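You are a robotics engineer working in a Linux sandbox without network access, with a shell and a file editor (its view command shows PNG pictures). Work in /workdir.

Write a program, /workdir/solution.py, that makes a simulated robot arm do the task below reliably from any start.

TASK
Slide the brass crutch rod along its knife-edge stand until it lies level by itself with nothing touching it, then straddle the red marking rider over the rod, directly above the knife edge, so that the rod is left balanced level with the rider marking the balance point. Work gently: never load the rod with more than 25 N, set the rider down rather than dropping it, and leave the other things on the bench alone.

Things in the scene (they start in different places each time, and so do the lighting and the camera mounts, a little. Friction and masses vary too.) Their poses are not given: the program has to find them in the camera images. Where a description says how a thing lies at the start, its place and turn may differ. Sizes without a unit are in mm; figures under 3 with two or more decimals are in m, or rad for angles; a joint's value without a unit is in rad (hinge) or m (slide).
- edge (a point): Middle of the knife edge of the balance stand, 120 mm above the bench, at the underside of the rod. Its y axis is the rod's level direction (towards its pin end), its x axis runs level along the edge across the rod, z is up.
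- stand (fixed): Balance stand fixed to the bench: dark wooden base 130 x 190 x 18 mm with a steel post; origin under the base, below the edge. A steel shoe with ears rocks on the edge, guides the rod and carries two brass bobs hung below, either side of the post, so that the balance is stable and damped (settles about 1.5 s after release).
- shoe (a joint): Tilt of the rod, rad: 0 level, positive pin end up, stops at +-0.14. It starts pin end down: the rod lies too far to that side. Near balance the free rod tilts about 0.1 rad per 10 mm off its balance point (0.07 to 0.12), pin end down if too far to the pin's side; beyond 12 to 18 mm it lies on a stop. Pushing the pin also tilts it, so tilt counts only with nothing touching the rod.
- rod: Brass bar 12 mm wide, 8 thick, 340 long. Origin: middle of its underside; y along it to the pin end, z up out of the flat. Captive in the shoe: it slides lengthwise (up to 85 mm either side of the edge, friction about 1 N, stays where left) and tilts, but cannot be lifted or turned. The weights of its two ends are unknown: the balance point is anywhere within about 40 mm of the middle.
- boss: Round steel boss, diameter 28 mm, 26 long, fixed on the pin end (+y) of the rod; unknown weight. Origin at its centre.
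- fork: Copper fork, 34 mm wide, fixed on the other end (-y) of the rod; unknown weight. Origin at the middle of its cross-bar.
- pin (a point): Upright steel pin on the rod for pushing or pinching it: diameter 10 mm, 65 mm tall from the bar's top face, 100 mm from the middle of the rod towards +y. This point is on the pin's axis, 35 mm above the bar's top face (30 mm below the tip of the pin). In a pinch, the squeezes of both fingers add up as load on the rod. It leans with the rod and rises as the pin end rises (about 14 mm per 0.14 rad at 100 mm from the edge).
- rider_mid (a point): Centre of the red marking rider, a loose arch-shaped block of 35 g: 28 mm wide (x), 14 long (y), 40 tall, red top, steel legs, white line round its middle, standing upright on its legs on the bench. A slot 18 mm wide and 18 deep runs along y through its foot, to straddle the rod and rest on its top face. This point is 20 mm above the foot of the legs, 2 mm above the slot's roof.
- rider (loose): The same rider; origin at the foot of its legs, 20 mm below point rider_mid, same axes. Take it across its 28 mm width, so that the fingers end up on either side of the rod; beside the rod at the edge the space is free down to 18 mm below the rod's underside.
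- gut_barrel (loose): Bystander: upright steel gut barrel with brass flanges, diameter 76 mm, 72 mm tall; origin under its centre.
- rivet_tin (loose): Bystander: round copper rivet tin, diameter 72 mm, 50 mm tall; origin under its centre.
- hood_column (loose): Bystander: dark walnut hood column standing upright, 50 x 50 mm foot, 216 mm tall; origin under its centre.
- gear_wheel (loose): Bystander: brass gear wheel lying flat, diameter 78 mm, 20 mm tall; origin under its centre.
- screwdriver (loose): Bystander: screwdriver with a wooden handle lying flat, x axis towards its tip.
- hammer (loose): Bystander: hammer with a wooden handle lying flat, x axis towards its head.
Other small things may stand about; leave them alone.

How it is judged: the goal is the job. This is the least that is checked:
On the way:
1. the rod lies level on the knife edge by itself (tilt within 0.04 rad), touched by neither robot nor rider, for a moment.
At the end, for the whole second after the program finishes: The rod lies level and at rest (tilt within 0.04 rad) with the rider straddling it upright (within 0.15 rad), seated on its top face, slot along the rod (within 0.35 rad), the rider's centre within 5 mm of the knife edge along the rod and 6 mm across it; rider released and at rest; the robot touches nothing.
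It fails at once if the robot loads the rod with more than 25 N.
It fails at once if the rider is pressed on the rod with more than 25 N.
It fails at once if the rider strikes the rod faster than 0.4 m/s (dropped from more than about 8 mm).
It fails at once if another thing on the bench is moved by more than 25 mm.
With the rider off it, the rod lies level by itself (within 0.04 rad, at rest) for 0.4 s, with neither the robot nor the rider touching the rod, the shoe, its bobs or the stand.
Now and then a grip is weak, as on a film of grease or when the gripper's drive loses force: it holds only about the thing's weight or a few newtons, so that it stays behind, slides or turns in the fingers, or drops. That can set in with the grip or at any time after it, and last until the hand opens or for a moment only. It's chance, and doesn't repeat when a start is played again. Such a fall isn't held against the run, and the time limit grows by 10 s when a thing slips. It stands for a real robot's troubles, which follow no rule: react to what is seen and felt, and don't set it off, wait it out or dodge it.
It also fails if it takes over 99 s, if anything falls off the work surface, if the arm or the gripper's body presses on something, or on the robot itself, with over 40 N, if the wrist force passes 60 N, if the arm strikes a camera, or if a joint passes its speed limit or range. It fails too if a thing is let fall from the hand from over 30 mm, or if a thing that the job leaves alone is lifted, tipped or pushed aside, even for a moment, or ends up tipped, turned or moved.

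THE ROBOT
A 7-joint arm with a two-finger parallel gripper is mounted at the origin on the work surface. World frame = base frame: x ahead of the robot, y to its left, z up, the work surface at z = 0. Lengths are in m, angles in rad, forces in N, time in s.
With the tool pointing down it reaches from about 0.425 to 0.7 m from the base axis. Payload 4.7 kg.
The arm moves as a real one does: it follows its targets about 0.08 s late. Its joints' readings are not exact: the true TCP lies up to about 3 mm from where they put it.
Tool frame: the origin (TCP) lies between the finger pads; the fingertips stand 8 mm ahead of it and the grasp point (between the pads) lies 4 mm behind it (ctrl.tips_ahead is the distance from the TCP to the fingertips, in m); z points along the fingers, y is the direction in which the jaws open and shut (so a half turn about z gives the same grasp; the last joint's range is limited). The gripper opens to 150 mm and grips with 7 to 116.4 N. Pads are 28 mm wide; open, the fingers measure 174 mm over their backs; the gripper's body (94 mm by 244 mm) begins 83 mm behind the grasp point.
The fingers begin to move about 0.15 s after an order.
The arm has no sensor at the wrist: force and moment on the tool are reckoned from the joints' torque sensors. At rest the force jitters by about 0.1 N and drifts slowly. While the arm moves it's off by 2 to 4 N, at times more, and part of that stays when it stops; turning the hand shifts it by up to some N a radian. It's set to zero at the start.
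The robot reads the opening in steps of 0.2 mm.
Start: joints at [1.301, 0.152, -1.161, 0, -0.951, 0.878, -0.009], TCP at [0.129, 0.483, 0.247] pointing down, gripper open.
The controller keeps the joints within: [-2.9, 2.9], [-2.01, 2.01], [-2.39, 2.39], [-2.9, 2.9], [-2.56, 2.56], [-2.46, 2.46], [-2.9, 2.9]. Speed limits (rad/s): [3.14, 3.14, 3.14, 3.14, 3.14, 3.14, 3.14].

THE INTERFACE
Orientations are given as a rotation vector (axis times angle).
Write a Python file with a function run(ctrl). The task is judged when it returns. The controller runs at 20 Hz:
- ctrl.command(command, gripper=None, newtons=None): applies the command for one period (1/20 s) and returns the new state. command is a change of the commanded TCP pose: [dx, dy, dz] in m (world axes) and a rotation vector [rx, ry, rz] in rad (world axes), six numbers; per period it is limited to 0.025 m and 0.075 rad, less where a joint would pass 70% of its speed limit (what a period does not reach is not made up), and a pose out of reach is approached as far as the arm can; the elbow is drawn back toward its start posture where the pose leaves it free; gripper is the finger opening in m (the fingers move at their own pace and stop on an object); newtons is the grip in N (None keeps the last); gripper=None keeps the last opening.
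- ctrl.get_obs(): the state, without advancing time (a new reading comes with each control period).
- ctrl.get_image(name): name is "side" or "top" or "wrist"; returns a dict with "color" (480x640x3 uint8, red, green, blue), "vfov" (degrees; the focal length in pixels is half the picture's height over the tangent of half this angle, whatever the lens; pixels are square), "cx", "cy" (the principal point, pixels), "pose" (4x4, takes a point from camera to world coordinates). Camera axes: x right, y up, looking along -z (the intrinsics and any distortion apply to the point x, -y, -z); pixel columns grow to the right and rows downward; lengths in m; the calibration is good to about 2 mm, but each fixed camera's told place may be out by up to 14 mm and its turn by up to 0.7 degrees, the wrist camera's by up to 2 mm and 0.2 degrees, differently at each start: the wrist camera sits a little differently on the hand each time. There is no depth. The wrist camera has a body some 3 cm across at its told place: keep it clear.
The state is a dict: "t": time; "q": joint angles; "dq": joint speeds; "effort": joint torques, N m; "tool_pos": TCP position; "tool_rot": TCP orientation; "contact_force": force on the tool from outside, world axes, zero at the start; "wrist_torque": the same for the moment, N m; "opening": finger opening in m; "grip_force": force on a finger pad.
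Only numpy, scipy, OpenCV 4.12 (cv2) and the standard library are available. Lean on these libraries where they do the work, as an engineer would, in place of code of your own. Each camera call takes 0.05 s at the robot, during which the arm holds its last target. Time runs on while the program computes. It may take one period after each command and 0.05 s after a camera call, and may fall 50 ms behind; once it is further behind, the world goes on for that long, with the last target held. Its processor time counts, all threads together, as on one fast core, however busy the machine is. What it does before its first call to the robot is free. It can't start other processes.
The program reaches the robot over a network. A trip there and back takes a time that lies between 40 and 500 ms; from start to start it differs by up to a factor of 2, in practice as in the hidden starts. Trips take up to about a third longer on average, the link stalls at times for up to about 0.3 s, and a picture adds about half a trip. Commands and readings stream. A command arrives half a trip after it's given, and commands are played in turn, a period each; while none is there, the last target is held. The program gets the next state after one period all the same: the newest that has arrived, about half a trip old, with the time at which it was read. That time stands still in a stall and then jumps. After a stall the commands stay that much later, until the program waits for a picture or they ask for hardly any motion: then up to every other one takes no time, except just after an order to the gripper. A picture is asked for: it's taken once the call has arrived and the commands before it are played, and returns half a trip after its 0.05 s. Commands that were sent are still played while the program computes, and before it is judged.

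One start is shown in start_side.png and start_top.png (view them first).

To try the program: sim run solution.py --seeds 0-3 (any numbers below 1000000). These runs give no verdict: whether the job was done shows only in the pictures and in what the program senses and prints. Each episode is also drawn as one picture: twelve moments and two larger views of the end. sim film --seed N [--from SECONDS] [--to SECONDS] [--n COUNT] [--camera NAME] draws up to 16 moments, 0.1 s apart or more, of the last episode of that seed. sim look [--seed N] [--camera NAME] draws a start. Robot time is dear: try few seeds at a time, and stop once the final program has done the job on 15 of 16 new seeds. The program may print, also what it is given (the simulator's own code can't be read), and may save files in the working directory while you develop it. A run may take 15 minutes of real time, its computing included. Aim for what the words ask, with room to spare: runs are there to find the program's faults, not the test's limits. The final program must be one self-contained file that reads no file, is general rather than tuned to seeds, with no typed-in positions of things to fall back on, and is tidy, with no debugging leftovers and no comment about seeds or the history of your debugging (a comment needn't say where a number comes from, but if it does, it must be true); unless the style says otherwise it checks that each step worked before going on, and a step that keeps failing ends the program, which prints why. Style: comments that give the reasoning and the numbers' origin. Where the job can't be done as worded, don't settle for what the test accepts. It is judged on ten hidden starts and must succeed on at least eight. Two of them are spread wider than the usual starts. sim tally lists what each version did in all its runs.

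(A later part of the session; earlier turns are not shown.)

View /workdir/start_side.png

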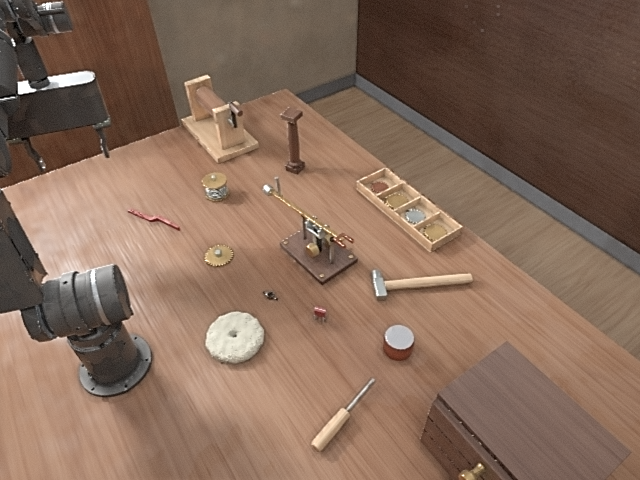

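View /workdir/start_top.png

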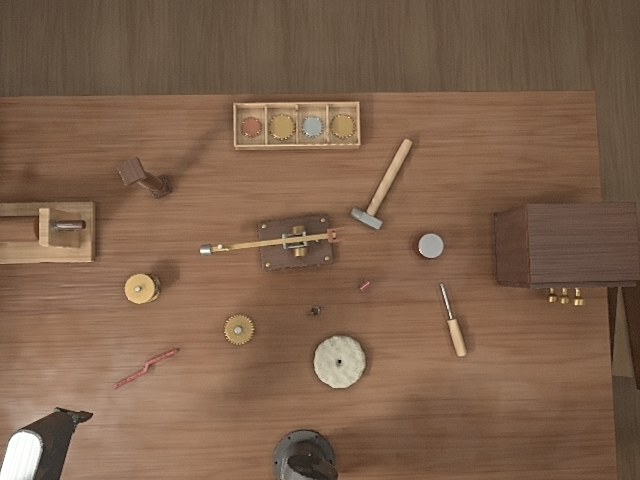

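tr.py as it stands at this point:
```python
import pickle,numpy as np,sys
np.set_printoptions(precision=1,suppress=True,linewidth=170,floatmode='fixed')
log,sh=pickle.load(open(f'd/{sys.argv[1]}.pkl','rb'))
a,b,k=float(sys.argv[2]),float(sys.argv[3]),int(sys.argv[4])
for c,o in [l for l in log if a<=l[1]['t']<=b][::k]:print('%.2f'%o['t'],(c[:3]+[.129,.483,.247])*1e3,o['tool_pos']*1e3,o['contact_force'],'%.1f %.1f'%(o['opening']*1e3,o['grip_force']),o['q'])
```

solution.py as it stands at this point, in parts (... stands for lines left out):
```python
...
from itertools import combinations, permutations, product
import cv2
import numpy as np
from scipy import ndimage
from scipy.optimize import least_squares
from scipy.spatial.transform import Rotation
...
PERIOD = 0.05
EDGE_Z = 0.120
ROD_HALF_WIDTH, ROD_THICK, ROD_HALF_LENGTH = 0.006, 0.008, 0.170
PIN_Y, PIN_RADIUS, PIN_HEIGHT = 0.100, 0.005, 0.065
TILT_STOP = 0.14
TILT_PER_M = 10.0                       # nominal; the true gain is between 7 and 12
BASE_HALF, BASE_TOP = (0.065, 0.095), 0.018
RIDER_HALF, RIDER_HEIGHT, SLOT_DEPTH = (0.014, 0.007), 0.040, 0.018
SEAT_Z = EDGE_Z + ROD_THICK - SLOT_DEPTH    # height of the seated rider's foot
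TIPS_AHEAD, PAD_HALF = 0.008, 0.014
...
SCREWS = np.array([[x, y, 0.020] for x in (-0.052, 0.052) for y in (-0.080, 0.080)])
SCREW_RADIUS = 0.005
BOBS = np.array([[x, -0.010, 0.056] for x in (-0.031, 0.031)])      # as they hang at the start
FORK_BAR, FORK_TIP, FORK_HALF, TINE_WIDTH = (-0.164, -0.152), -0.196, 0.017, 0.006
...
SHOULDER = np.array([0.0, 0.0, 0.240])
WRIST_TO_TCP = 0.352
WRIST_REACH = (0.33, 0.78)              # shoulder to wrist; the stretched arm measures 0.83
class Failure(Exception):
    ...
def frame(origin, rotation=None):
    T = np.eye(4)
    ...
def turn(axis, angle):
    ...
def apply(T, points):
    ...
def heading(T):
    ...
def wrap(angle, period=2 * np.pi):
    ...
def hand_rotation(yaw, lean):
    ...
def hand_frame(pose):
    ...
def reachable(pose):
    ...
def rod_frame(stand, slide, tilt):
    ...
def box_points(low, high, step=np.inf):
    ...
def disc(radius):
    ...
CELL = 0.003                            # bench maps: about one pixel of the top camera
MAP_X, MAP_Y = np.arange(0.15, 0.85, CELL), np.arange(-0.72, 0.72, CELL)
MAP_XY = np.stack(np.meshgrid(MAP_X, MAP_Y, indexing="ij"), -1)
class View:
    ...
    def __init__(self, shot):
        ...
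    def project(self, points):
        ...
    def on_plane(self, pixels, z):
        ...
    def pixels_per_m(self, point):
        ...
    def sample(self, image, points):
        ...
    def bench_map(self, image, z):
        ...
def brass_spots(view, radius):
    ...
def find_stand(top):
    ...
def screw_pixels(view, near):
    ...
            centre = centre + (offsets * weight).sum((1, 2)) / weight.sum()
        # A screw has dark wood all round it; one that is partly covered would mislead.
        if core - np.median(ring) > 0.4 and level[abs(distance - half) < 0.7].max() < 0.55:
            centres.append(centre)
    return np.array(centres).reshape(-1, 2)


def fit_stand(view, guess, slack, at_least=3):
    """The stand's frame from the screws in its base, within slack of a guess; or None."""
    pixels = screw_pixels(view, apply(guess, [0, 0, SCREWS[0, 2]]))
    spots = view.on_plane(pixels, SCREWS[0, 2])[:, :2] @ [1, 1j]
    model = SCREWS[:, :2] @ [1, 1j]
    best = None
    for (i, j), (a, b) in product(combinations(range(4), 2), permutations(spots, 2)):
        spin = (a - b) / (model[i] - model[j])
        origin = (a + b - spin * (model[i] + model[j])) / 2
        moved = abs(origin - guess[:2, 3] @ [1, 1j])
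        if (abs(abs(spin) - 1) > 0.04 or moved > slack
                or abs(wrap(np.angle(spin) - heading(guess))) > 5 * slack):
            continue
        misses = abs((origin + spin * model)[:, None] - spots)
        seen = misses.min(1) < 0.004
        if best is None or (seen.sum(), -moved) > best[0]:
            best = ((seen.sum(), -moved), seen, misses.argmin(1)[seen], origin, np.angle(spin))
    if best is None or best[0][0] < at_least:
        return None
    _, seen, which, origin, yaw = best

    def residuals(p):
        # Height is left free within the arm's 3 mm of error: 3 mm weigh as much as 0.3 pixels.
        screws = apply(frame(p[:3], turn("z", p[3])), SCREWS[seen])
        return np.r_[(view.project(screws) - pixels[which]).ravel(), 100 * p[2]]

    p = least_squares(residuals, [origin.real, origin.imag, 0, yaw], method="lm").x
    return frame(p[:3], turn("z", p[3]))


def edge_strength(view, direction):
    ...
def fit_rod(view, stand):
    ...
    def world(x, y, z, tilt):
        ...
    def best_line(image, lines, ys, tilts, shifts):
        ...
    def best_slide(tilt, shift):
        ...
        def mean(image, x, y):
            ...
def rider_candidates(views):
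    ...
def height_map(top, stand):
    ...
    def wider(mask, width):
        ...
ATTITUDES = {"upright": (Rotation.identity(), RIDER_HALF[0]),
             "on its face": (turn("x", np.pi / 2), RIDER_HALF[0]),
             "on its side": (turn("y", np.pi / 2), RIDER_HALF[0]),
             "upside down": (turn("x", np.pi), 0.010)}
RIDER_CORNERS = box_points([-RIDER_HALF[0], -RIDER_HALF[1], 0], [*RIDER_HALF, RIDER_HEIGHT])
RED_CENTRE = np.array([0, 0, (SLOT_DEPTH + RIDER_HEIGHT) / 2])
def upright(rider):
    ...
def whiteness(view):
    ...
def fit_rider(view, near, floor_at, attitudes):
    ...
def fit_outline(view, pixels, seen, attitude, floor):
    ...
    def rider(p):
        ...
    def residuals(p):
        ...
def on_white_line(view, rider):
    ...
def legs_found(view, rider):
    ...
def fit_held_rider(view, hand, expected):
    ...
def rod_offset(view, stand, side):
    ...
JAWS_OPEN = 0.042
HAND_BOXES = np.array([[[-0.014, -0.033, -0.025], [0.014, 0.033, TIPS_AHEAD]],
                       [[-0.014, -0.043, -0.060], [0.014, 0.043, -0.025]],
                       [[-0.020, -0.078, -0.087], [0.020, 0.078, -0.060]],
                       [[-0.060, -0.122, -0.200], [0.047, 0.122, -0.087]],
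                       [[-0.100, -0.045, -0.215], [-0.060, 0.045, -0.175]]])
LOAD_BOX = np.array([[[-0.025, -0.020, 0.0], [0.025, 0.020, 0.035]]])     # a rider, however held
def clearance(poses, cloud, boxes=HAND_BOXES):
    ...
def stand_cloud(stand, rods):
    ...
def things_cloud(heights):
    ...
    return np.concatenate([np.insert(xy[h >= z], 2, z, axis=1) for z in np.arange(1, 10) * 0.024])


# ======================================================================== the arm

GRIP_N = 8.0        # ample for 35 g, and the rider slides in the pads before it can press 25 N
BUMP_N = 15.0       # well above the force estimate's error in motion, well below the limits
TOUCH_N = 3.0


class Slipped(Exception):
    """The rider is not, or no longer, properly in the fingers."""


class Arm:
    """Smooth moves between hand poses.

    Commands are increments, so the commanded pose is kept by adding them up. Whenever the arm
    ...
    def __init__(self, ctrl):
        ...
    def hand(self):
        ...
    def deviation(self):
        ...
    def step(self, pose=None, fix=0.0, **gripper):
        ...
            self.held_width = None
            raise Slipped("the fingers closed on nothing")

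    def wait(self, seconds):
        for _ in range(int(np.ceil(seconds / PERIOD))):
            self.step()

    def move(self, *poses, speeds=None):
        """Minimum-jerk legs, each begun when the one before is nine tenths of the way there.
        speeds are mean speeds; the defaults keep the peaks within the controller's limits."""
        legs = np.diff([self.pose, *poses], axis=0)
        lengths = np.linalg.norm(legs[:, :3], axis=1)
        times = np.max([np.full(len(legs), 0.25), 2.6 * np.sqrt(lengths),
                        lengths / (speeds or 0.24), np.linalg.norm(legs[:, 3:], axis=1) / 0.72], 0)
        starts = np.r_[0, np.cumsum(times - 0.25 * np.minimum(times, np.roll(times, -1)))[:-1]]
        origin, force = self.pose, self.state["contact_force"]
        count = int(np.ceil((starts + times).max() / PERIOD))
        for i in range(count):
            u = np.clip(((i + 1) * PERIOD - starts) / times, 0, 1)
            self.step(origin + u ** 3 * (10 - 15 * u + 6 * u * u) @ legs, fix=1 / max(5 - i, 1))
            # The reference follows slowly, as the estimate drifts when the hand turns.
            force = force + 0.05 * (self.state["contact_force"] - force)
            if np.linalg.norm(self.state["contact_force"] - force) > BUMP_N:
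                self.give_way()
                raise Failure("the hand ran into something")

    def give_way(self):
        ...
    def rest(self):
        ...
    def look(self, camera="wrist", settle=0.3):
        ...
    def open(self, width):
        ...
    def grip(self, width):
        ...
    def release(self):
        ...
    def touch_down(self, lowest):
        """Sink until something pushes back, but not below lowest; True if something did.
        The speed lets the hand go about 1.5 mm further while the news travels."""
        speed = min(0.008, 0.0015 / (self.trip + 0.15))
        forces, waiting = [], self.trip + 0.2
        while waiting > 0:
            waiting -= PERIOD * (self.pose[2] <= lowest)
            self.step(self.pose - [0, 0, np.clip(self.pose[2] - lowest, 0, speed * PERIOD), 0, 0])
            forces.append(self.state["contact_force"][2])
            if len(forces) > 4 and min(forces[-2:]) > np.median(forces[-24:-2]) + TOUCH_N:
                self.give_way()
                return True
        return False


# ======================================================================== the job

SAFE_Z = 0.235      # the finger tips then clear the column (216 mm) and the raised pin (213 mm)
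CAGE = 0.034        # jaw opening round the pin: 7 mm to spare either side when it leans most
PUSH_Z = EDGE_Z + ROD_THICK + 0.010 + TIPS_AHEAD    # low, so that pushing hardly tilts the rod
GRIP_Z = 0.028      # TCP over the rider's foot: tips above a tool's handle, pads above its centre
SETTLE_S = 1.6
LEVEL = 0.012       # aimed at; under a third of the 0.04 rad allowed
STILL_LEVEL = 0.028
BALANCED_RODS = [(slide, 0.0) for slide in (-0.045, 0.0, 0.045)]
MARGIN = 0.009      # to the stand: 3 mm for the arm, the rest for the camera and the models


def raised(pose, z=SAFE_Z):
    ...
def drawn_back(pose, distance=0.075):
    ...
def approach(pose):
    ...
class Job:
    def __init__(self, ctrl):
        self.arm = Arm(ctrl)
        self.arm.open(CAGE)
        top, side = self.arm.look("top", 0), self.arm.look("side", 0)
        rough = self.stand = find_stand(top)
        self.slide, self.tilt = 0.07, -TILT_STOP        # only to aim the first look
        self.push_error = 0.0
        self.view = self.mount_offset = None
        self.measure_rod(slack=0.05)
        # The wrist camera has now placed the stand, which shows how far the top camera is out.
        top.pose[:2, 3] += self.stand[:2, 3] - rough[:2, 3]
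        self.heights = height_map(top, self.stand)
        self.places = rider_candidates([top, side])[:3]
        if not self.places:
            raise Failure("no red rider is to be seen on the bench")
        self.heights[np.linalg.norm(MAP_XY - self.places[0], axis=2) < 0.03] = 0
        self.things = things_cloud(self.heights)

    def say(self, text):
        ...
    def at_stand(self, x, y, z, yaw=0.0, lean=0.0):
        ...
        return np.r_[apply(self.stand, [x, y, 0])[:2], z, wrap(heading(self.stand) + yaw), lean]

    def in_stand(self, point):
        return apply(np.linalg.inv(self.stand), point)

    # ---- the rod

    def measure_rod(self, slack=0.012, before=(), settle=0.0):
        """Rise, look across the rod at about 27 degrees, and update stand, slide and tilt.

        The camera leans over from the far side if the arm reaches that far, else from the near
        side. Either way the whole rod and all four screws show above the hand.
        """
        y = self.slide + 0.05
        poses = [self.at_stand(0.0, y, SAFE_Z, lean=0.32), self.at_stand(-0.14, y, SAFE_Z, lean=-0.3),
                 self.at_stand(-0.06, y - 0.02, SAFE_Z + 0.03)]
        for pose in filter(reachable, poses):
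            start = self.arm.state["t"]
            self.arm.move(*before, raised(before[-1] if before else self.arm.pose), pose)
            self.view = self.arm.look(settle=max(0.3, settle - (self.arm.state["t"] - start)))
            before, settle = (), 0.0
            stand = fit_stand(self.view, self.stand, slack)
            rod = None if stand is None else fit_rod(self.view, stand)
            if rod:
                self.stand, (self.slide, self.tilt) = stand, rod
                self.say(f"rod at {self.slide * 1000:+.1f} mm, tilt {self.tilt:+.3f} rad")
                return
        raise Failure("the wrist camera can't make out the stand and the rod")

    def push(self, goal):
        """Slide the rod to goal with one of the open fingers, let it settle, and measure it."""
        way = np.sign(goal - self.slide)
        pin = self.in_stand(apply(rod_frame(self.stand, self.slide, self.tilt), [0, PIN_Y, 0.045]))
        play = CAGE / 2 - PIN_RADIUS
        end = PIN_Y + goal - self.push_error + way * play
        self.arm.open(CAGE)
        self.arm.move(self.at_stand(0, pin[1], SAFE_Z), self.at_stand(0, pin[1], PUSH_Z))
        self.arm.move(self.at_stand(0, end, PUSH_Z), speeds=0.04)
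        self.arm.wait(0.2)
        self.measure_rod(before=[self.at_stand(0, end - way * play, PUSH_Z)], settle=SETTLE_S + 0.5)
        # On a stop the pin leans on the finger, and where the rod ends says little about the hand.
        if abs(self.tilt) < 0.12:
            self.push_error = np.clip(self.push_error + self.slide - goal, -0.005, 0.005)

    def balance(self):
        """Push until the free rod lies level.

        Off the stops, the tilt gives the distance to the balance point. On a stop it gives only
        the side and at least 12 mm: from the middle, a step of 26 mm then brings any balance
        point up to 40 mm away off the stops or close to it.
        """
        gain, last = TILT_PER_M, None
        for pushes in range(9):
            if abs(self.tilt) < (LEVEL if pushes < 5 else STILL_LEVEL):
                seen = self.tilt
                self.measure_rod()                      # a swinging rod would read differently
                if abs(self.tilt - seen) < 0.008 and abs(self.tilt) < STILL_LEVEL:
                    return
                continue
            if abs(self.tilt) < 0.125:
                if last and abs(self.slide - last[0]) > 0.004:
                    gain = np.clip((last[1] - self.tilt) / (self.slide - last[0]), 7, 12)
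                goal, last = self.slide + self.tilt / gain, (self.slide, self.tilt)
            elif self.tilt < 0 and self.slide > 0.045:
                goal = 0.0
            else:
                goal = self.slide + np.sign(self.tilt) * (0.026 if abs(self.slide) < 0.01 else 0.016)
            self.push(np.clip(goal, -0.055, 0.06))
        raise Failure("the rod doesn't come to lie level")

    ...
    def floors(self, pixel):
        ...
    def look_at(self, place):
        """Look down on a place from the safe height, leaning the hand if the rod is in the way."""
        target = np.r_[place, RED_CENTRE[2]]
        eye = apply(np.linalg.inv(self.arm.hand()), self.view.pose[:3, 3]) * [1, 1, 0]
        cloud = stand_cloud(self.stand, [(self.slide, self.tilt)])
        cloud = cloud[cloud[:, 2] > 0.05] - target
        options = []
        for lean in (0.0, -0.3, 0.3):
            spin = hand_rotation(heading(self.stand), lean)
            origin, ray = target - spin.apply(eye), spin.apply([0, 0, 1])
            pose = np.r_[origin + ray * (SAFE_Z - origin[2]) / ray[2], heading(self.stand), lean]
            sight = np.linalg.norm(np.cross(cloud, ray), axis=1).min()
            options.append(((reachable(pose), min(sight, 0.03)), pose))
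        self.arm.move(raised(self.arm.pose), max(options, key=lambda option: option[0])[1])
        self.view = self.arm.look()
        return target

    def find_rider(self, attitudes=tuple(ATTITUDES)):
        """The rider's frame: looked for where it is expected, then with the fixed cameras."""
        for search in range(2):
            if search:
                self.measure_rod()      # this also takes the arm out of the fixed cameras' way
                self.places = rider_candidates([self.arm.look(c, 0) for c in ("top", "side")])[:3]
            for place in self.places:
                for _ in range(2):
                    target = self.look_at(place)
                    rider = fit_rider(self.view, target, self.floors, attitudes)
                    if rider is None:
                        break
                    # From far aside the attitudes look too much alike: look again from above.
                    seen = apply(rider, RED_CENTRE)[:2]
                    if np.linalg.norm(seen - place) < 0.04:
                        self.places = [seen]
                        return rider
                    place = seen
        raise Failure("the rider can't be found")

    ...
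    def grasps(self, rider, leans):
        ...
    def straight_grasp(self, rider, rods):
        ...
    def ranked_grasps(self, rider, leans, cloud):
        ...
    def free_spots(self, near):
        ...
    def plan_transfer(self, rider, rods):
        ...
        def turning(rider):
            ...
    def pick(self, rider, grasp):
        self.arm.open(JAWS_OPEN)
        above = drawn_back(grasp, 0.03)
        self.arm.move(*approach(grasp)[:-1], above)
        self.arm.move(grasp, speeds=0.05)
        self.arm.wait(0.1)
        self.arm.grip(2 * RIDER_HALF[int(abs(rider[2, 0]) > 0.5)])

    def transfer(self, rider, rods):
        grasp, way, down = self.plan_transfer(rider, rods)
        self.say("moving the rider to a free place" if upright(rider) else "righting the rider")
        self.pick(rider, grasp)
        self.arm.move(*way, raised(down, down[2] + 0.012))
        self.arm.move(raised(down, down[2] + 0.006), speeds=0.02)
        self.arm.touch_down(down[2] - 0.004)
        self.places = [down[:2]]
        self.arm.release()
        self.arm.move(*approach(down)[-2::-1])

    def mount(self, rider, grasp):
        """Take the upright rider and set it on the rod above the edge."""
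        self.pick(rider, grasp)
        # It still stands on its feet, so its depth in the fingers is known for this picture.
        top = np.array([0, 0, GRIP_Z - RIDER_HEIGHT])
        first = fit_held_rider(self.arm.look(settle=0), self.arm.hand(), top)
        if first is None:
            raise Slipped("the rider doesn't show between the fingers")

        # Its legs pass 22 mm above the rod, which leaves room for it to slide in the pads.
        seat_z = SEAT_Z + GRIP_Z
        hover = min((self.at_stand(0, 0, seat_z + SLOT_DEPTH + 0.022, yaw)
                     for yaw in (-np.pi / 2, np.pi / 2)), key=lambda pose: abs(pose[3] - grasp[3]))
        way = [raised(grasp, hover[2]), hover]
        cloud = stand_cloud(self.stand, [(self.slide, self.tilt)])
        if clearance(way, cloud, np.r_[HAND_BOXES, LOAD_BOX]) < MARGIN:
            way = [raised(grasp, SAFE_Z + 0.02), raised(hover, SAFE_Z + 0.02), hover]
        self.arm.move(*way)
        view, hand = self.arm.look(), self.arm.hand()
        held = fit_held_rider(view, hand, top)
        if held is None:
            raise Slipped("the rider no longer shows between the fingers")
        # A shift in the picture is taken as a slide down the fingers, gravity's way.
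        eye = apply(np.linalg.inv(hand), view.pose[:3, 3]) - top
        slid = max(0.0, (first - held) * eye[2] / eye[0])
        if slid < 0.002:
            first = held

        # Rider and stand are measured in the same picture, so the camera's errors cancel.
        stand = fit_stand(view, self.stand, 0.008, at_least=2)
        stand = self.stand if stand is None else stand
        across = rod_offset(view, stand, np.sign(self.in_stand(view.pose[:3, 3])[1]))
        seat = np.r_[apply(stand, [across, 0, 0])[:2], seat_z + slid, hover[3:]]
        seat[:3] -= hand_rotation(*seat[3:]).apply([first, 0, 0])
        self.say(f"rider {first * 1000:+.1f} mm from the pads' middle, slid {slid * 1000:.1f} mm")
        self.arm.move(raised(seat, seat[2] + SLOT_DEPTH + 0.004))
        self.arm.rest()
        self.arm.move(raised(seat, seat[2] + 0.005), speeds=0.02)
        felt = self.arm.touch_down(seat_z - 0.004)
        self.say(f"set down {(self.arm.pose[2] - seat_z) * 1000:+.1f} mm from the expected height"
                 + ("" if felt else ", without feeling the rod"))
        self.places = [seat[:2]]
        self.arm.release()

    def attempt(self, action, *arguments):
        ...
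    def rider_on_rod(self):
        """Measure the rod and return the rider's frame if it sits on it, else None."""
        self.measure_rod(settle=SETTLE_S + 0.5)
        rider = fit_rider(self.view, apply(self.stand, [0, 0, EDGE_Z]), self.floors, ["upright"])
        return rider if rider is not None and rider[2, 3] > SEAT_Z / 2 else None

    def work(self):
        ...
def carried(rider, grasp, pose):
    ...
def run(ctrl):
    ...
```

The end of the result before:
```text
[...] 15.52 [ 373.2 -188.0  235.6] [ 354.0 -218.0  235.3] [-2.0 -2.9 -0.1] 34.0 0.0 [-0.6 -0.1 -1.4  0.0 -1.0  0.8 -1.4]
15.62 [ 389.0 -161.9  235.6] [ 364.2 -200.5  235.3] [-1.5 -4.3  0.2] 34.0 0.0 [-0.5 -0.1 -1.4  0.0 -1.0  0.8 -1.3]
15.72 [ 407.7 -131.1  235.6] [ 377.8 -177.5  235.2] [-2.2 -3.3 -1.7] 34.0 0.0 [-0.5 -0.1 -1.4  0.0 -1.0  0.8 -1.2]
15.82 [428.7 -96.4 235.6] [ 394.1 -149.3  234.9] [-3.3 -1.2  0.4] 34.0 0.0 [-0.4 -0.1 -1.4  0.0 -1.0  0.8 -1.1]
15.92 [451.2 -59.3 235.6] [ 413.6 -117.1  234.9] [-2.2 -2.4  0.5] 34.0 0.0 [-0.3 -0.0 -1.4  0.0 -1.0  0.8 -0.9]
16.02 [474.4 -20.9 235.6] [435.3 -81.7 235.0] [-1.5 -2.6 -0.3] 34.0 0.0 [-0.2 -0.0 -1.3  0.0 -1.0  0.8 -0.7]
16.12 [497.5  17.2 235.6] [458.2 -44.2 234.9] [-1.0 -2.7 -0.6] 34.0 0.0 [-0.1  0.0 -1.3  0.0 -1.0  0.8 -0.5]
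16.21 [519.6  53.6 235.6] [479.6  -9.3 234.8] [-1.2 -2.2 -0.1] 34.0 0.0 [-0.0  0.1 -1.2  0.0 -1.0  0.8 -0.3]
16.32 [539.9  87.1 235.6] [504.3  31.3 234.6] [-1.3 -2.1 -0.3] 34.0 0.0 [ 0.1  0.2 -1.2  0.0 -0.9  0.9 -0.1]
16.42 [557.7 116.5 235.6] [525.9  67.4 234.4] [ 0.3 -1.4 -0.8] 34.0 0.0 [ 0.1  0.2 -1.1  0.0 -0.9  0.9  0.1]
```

```bash
cd /workdir; cat > ed.py <<'E'
def edit(pairs):
    s=open('solution.py').read()
    for a,b in pairs:
        assert s.count(a)==1,(s.count(a),a)
        s=s.replace(a,b)
    open('solution.py','w').write(s)
    open('dev.py','w').write(s+open('tail.py').read())
E
python3 - <<'E'
from ed import edit
edit([
("def fit_stand(view, guess, slack, at_least=3):\n    \"\"\"The stand's frame from the screws in its base, within slack of a guess; or None.\"\"\"",
 "def fit_stand(view, guess, slack):\n    \"\"\"The stand's frame from two or more of its screws, within slack of a guess; or None.\"\"\""),
("if best is None or best[0][0] < at_least:","if best is None:"),
("0.008, at_least=2)","0.008)"),
("TOUCH_N = 3.0\n","""TOUCH_N = 3.0
# A move of d metres takes pace * sqrt(d) seconds, which fixes its peak acceleration. The arm
# strays from its path by about 10 mm per m/s^2: some 8 mm, 4 mm, 2 mm and 0.5 mm at these paces.
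BRISK, STEADY, GENTLE, CREEP = 2.6, 3.8, 5.5, 11.0
"""),
('''    def move(self, *poses, speeds=None):
        """Minimum-jerk legs, each begun when the one before is nine tenths of the way there.
        speeds are mean speeds; the defaults keep the peaks within the controller's limits."""
''','''    def move(self, *poses, pace=BRISK):
        """Minimum-jerk legs, each begun when the one before is at least nine tenths done; pace
        is one for all or one each. Mean speeds of 0.24 m/s and 0.72 rad/s keep the peaks, 1.875
        times as high, within the controller's limits."""
'''),
('''        times = np.max([np.full(len(legs), 0.25), 2.6 * np.sqrt(lengths),
                        lengths / (speeds or 0.24), np.linalg.norm(legs[:, 3:], axis=1) / 0.72], 0)
''','''        times = np.max([np.full(len(legs), 0.25), np.sqrt(lengths) * pace, lengths / 0.24,
                        np.linalg.norm(legs[:, 3:], axis=1) / 0.72], 0)
'''),
('''        The speed lets the hand go about 1.5 mm further while the news travels."""
        speed = min(0.008, 0.0015 / (self.trip + 0.15))''','''        The arm's stiffness is about 8 N/mm, so it may go only 1.2 mm on while the news travels."""
        speed = min(0.006, 0.0012 / (self.trip + 0.15))'''),
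("SAFE_Z = 0.235 ","SAFE_Z = 0.240 "),
("self.view = self.mount_offset = None","self.view = None"),
('''    def measure_rod(self, slack=0.012, before=(), settle=0.0):
        """Rise, look across the rod at about 27 degrees, and update stand, slide and tilt.

        The camera leans over from the far side if the arm reaches that far, else from the near
        side. Either way the whole rod and all four screws show above the hand.
        """
        y = self.slide + 0.05
        poses = [self.at_stand(0.0, y, SAFE_Z, lean=0.32), self.at_stand(-0.14, y, SAFE_Z, lean=-0.3),
                 self.at_stand(-0.06, y - 0.02, SAFE_Z + 0.03)]
        for pose in filter(reachable, poses):
            start = self.arm.state["t"]
            self.arm.move(*before, raised(before[-1] if before else self.arm.pose), pose)
            self.view = self.arm.look(settle=max(0.3, settle - (self.arm.state["t"] - start)))
            before, settle = (), 0.0
''','''    def measure_rod(self, slack=0.012, before=()):
        """Look across the rod from the safe height, and update stand, slide and tilt.

        Tilt can't be seen from straight above, so the camera leans over by 20 to 27 degrees:
        from the far side if the arm reaches that far, else from the near side. Either way the
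        whole rod and at least two screws show above the hand. Leaving the rod by the poses in
        before and getting here takes over 2 s, more than the balance needs to settle.
        """
        poses = [self.at_stand(x, self.slide + 0.06, SAFE_Z, lean=lean)
                 for x, lean in ((0.0, 0.32), (-0.14, -0.3), (-0.11, -0.2))]
        for pose in filter(reachable, poses):
            self.arm.move(*before, pose, pace=([GENTLE, STEADY][:len(before)] + [BRISK]))
            self.view, before = self.arm.look(settle=0.4), ()
'''),
('''        self.arm.move(self.at_stand(0, pin[1], SAFE_Z), self.at_stand(0, pin[1], PUSH_Z))
        self.arm.move(self.at_stand(0, end, PUSH_Z), speeds=0.04)
        self.arm.wait(0.2)
        self.measure_rod(before=[self.at_stand(0, end - way * play, PUSH_Z)], settle=SETTLE_S + 0.5)
''','''        self.arm.move(self.at_stand(0, pin[1], SAFE_Z))
        self.arm.move(self.at_stand(0, pin[1], PUSH_Z), pace=STEADY)
        # The rod keeps any overshoot, so the last 5 mm are crept.
        self.arm.move(self.at_stand(0, end - way * 0.005, PUSH_Z), self.at_stand(0, end, PUSH_Z),
                      pace=[GENTLE, CREEP])
        self.arm.wait(0.2)
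        self.slide, clear = goal, self.at_stand(0, end - way * 0.008, PUSH_Z)
        self.measure_rod(before=[clear, raised(clear)])
'''),
("SETTLE_S = 1.6\n",""),
("self.arm.move(raised(self.arm.pose), max(options, key=lambda option: option[0])[1])","self.arm.move(max(options, key=lambda option: option[0])[1])"),
('''        above = drawn_back(grasp, 0.03)
        self.arm.move(*approach(grasp)[:-1], above)
        self.arm.move(grasp, speeds=0.05)
        self.arm.wait(0.1)
''','''        self.arm.move(approach(grasp)[0])
        self.arm.move(*approach(grasp)[1:-1], drawn_back(grasp, 0.03), pace=STEADY)
        self.arm.move(grasp, pace=GENTLE)
        self.arm.wait(0.15)
'''),
('''    def transfer(self, rider, rods):''','''    def let_go(self):
        """Open the fingers and leave the way they came, slowly until the tips are clear."""
        self.arm.release()
        pose = self.arm.pose
        way = [drawn_back(pose, 0.025)] + approach(pose)[-2::-1]
        self.arm.move(*way, pace=[GENTLE] + [BRISK] * (len(way) - 1))

    def transfer(self, rider, rods):'''),
('''        self.arm.move(*way, raised(down, down[2] + 0.012))
        self.arm.move(raised(down, down[2] + 0.006), speeds=0.02)
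''','''        self.arm.move(drawn_back(grasp, 0.012), *way, raised(down, down[2] + 0.015),
                      raised(down, down[2] + 0.004), pace=[GENTLE] + [STEADY] * len(way) + [STEADY, GENTLE])
'''),
('''        self.arm.release()
        self.arm.move(*approach(down)[-2::-1])
''','''        self.let_go()
'''),
('''        self.arm.move(*way)
        view, hand''','''        self.arm.move(drawn_back(grasp, 0.012), *way, pace=[GENTLE] + [STEADY] * len(way))
        view, hand'''),
('''        self.arm.move(raised(seat, seat[2] + SLOT_DEPTH + 0.004))
        self.arm.rest()
        self.arm.move(raised(seat, seat[2] + 0.005), speeds=0.02)
''','''        self.arm.move(raised(seat, seat[2] + SLOT_DEPTH + 0.004), pace=GENTLE)
        self.arm.rest()
        self.arm.move(raised(seat, seat[2] + 0.004), pace=CREEP)
'''),
('''        self.places = [seat[:2]]
        self.arm.release()
''','''        self.places = [seat[:2]]
        self.let_go()
'''),
('''            self.arm.release()
            self.arm.move(*approach(self.arm.pose)[-2::-1])
''','''            self.let_go()
'''),
("        self.measure_rod(settle=SETTLE_S + 0.5)\n","        self.measure_rod()\n"),
("        self.measure_rod(slack=0.05)\n","        self.measure_rod(slack=0.05)\n"),
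])
E
sim run dev.py --seeds 2
```

```text
seed 2: ran (21.09 s, 0.44 s of it while the program computed)
  peaks (forces smoothed over 0.04 s; joint_speed as a share of its limit): {'wrist_N': 19.2, 'joint_speed': 0.65}
  printed:
    [  3.5 s] rod at +69.3 mm, tilt -0.144 rad
    [  5.6 s] moving the rider to a free place
    giving up: the hand ran into something
    tag 8821 maxF 20.3 trip 0.09
seed 2 drawn, picture: /workdir/pics/film_4_2.png
1 run
```

```bash
cd /workdir; python3 tr.py 8821 19 22 1; sim film --seed 2 --from 19 --to 21.1 --n 8 --camera wrist
```

```text
19.14 [520.0  54.2 240.5] [478.5 -11.6 238.6] [ 8.0 16.2 -1.1] 34.0 0.0 [-0.0  0.1 -1.3  0.0 -1.0  0.8 -0.4]
19.19 [514.9  46.0 240.3] [474.2 -15.9 239.3] [ 0.7 -0.1  1.6] 34.0 0.0 [-0.0  0.1 -1.3  0.0 -1.0  0.8 -0.3]
19.24 [509.7  37.8 240.2] [472.4 -20.8 239.6] [-6.6  0.1 -0.0] 34.0 0.0 [-0.0  0.1 -1.2 -0.0 -1.0  0.9 -0.3]
19.29 [504.5  29.6 240.0] [479.5 -13.9 240.4] [ -5.9 -13.9   0.7] 34.0 0.0 [-0.0  0.1 -1.2 -0.0 -1.0  0.9 -0.3]
19.34 [499.3  21.5 239.8] [492.6   8.0 240.3] [-1.2 -4.5  0.6] 34.0 0.0 [ 0.0  0.1 -1.2 -0.0 -0.9  0.9 -0.2]
19.39 [494.2  13.3 239.6] [505.0  27.8 239.7] [-1.7 -4.4 -0.6] 34.0 0.0 [ 0.0  0.2 -1.2 -0.0 -0.9  0.9 -0.1]
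19.44 [489.0   5.1 239.5] [517.5  47.7 238.8] [ 8.3 -4.0 -2.0] 34.0 0.0 [ 0.1  0.2 -1.1 -0.0 -0.9  0.9 -0.0]
19.49 [483.8  -3.0 239.3] [520.9  58.0 237.9] [ 6.0 19.2 -2.6] 34.0 0.0 [ 0.1  0.2 -1.1  0.0 -0.9  0.9 -0.0]
19.54 [478.6 -11.2 239.1] [510.8  46.3 239.6] [-7.8 -1.1 -2.4] 34.0 0.0 [ 0.1  0.2 -1.1  0.0 -0.9  0.9  0.0]
picture: /workdir/pics/part_0_2.png
```

```bash
cd /workdir; python3 tr.py 8821 17.5 19.3 1
```

```text
17.54 [ 342.3 -239.1  221.9] [ 342.8 -239.3  185.6] [-1.4 -0.6 -0.8] 42.1 0.0 [-0.6 -0.1 -1.5  0.0 -1.0  0.7 -1.6]
17.59 [ 342.3 -239.1  229.4] [ 342.9 -239.4  199.1] [ 1.0 -0.8 -0.0] 42.1 0.0 [-0.6 -0.1 -1.5  0.0 -1.0  0.7 -1.6]
17.64 [ 342.3 -239.1  234.9] [ 343.0 -239.5  211.0] [-0.7 -0.7 -0.9] 42.1 0.0 [-0.6 -0.1 -1.5  0.0 -1.0  0.7 -1.6]
17.69 [ 342.3 -239.1  238.3] [ 343.1 -239.5  221.0] [ 0.6 -2.1  1.0] 42.1 0.0 [-0.6 -0.1 -1.4  0.0 -1.0  0.8 -1.6]
17.74 [ 342.3 -239.1  240.0] [ 343.0 -239.5  229.3] [ 0.3 -0.5  0.1] 42.1 0.0 [-0.6 -0.1 -1.4  0.0 -1.0  0.8 -1.6]
17.79 [ 342.3 -239.1  240.5] [ 343.1 -239.5  235.5] [-1.2 -1.6  0.1] 42.1 0.0 [-0.6 -0.1 -1.4  0.0 -1.0  0.8 -1.6]
17.84 [ 342.3 -239.1  240.5] [ 343.0 -239.4  239.5] [ 0.3 -2.0  0.1] 42.1 0.0 [-0.6 -0.1 -1.4  0.0 -1.0  0.8 -1.6]
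17.89 [ 342.3 -239.1  240.5] [ 342.7 -239.2  241.4] [-0.2 -0.7 -1.2] 42.1 0.0 [-0.6 -0.1 -1.4  0.0 -1.0  0.8 -1.6]
17.94 [ 342.3 -239.0  240.5] [ 342.4 -239.0  242.0] [-0.1 -1.3 -1.6] 42.1 0.0 [-0.6 -0.1 -1.4  0.0 -1.0  0.8 -1.6]
17.99 [ 342.6 -238.6  240.5] [ 342.1 -238.8  242.0] [ 0.1 -1.0 -1.0] 42.1 0.0 [-0.6 -0.1 -1.4  0.0 -1.0  0.8 -1.6]
18.04 [ 343.2 -237.6  240.5] [ 342.0 -238.7  241.6] [ 0.7 -1.9 -0.6] 42.1 0.0 [-0.6 -0.1 -1.4  0.0 -1.0  0.8 -1.6]
18.09 [ 344.3 -235.8  240.5] [ 341.9 -238.7  241.2] [-0.2 -1.2  0.2] 41.7 0.0 [-0.6 -0.1 -1.4  0.0 -1.0  0.8 -1.6]
18.14 [ 346.1 -232.9  240.5] [ 342.0 -238.4  240.9] [ 0.0 -1.8  0.3] 37.2 0.0 [-0.6 -0.1 -1.4  0.0 -1.0  0.8 -1.6]
18.19 [ 348.5 -228.7  240.5] [ 342.6 -237.4  240.6] [-0.2 -0.9  1.4] 35.2 0.0 [-0.6 -0.1 -1.4  0.0 -1.0  0.8 -1.6]
18.24 [ 351.8 -223.3  240.5] [ 343.6 -235.6  240.5] [-0.3 -1.5  1.0] 34.4 0.0 [-0.6 -0.1 -1.4  0.0 -1.0  0.8 -1.6]
18.29 [ 356.0 -216.5  240.5] [ 345.3 -232.9  240.5] [-1.6 -2.8 -0.6] 34.2 0.0 [-0.6 -0.1 -1.4  0.0 -1.0  0.8 -1.5]
18.34 [ 360.9 -208.3  240.5] [ 347.7 -229.0  240.5] [-0.9 -3.2 -0.5] 34.0 0.0 [-0.6 -0.1 -1.4 -0.0 -1.0  0.8 -1.5]
18.39 [ 366.8 -198.6  240.5] [ 350.9 -223.8  240.4] [-1.4 -3.9 -0.7] 34.0 0.0 [-0.6 -0.1 -1.4 -0.0 -1.0  0.8 -1.5]
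18.44 [ 373.5 -187.5  240.5] [ 354.9 -217.2  240.4] [-2.6 -3.5  0.4] 34.0 0.0 [-0.6 -0.1 -1.4 -0.0 -1.0  0.8 -1.5]
18.49 [ 381.1 -175.1  240.5] [ 359.6 -209.2  240.4] [-1.0 -3.0 -1.0] 34.0 0.0 [-0.5 -0.1 -1.4 -0.0 -1.0  0.8 -1.4]
18.54 [ 389.4 -161.4  240.5] [ 365.1 -199.7  240.3] [-1.6 -2.6 -0.8] 34.0 0.0 [-0.5 -0.1 -1.4 -0.0 -1.0  0.8 -1.4]
18.59 [ 398.4 -146.5  240.5] [ 371.5 -188.8  240.1] [-1.0 -3.3 -0.4] 34.0 0.0 [-0.5 -0.1 -1.4 -0.0 -1.0  0.8 -1.3]
18.64 [ 408.1 -130.5  240.5] [ 378.6 -176.6  240.0] [-1.3 -3.6  0.6] 34.0 0.0 [-0.4 -0.1 -1.4  0.0 -1.0  0.8 -1.2]
18.69 [ 418.4 -113.6  240.5] [ 386.5 -163.0  239.9] [-1.8 -3.4  1.2] 34.0 0.0 [-0.4 -0.1 -1.4 -0.0 -1.0  0.8 -1.1]
18.74 [429.1 -95.9 240.5] [ 394.8 -148.2  239.7] [-1.5 -1.6 -0.1] 34.0 0.0 [-0.4 -0.1 -1.4  0.0 -1.0  0.8 -1.1]
18.79 [440.2 -77.5 240.5] [ 404.3 -132.5  239.7] [ 0.1 -3.5  0.3] 34.0 0.0 [-0.3 -0.0 -1.4  0.0 -1.0  0.8 -1.0]
18.83 [451.6 -58.7 240.5] [ 412.8 -118.8  239.7] [-1.5 -1.7  0.5] 34.0 0.0 [-0.3 -0.0 -1.4  0.0 -1.0  0.8 -0.9]
18.89 [463.2 -39.6 240.5] [425.1 -98.5 239.8] [-0.3 -2.0 -0.3] 34.0 0.0 [-0.2 -0.0 -1.3  0.0 -1.0  0.8 -0.8]
18.94 [474.9 -20.3 240.5] [436.2 -80.4 239.8] [-2.6 -1.5 -0.7] 34.0 0.0 [-0.2  0.0 -1.3  0.0 -1.0  0.8 -0.7]
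18.97 [486.5  -1.2 240.5] [441.8 -71.2 239.7] [-1.4 -2.0 -1.2] 34.0 0.0 [-0.2  0.0 -1.3  0.0 -1.0  0.8 -0.6]
18.97 [498.0  17.7 240.5] [441.8 -71.2 239.7] [-1.4 -2.0 -1.2] 34.0 0.0 [-0.2  0.0 -1.3  0.0 -1.0  0.8 -0.6]
18.97 [509.2  36.2 240.5] [441.8 -71.2 239.7] [-1.4 -2.0 -1.2] 34.0 0.0 [-0.2  0.0 -1.3  0.0 -1.0  0.8 -0.6]
19.14 [520.0  54.2 240.5] [478.5 -11.6 238.6] [ 8.0 16.2 -1.1] 34.0 0.0 [-0.0  0.1 -1.3  0.0 -1.0  0.8 -0.4]
19.19 [514.9  46.0 240.3] [474.2 -15.9 239.3] [ 0.7 -0.1  1.6] 34.0 0.0 [-0.0  0.1 -1.3  0.0 -1.0  0.8 -0.3]
19.24 [509.7  37.8 240.2] [472.4 -20.8 239.6] [-6.6  0.1 -0.0] 34.0 0.0 [-0.0  0.1 -1.2 -0.0 -1.0  0.9 -0.3]
19.29 [504.5  29.6 240.0] [479.5 -13.9 240.4] [ -5.9 -13.9   0.7] 34.0 0.0 [-0.0  0.1 -1.2 -0.0 -1.0  0.9 -0.3]
```

```bash
cd /workdir; python3 - <<'E'
from ed import edit
edit([
('''        origin, force = self.pose, self.state["contact_force"]
''','''        origin, forces = self.pose, {self.state["t"]: self.state["contact_force"]}
'''),
('''            # The reference follows slowly, as the estimate drifts when the hand turns.
            force = force + 0.05 * (self.state["contact_force"] - force)
            if np.linalg.norm(self.state["contact_force"] - force) > BUMP_N:
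''','''            # A stall of the link jolts the arm for a reading or two; only a contact lasts.
            forces[self.state["t"]] = self.state["contact_force"]
            read = list(forces.values())
            if len(read) > 5 and np.linalg.norm(np.median(read[-5:], 0) - read[0]) > BUMP_N:
'''),
("Mean speeds of 0.24 m/s","Mean speeds of 0.22 m/s"),("lengths / 0.24","lengths / 0.22")])
E
sim run dev.py --seeds 2
```

```text
seed 2: ran (74.95 s, 1.18 s of it while the program computed)
  peaks (forces smoothed over 0.04 s; joint_speed as a share of its limit): {'wrist_N': 16.13, 'joint_speed': 0.6}
  printed:
    [  3.5 s] rod at +69.3 mm, tilt -0.145 rad
    [  5.6 s] moving the rider to a free place
    [ 26.3 s] rod at -1.8 mm, tilt +0.028 rad
    [ 32.2 s] rod at -2.1 mm, tilt +0.031 rad
    [ 38.2 s] rod at +4.5 mm, tilt -0.027 rad
    [ 44.0 s] rod at -0.9 mm, tilt +0.021 rad
    [ 49.9 s] rod at +0.3 mm, tilt +0.011 rad
    [ 50.8 s] rod at +1.8 mm, tilt +0.000 rad
    [ 51.8 s] rod at +1.5 mm, tilt +0.000 rad
    [ 63.7 s] rider -0.3 mm from the pads' middle, slid 0.0 mm
    [ 67.6 s] set down -0.5 mm from the expected height
    [ 72.3 s] rod at +1.2 mm, tilt +0.006 rad
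    giving up: the hand can't get at the rider without hitting the stand
    tag 8821 maxF 27.8 trip 0.09
seed 2 drawn, picture: /workdir/pics/film_5_2.png
1 run
```

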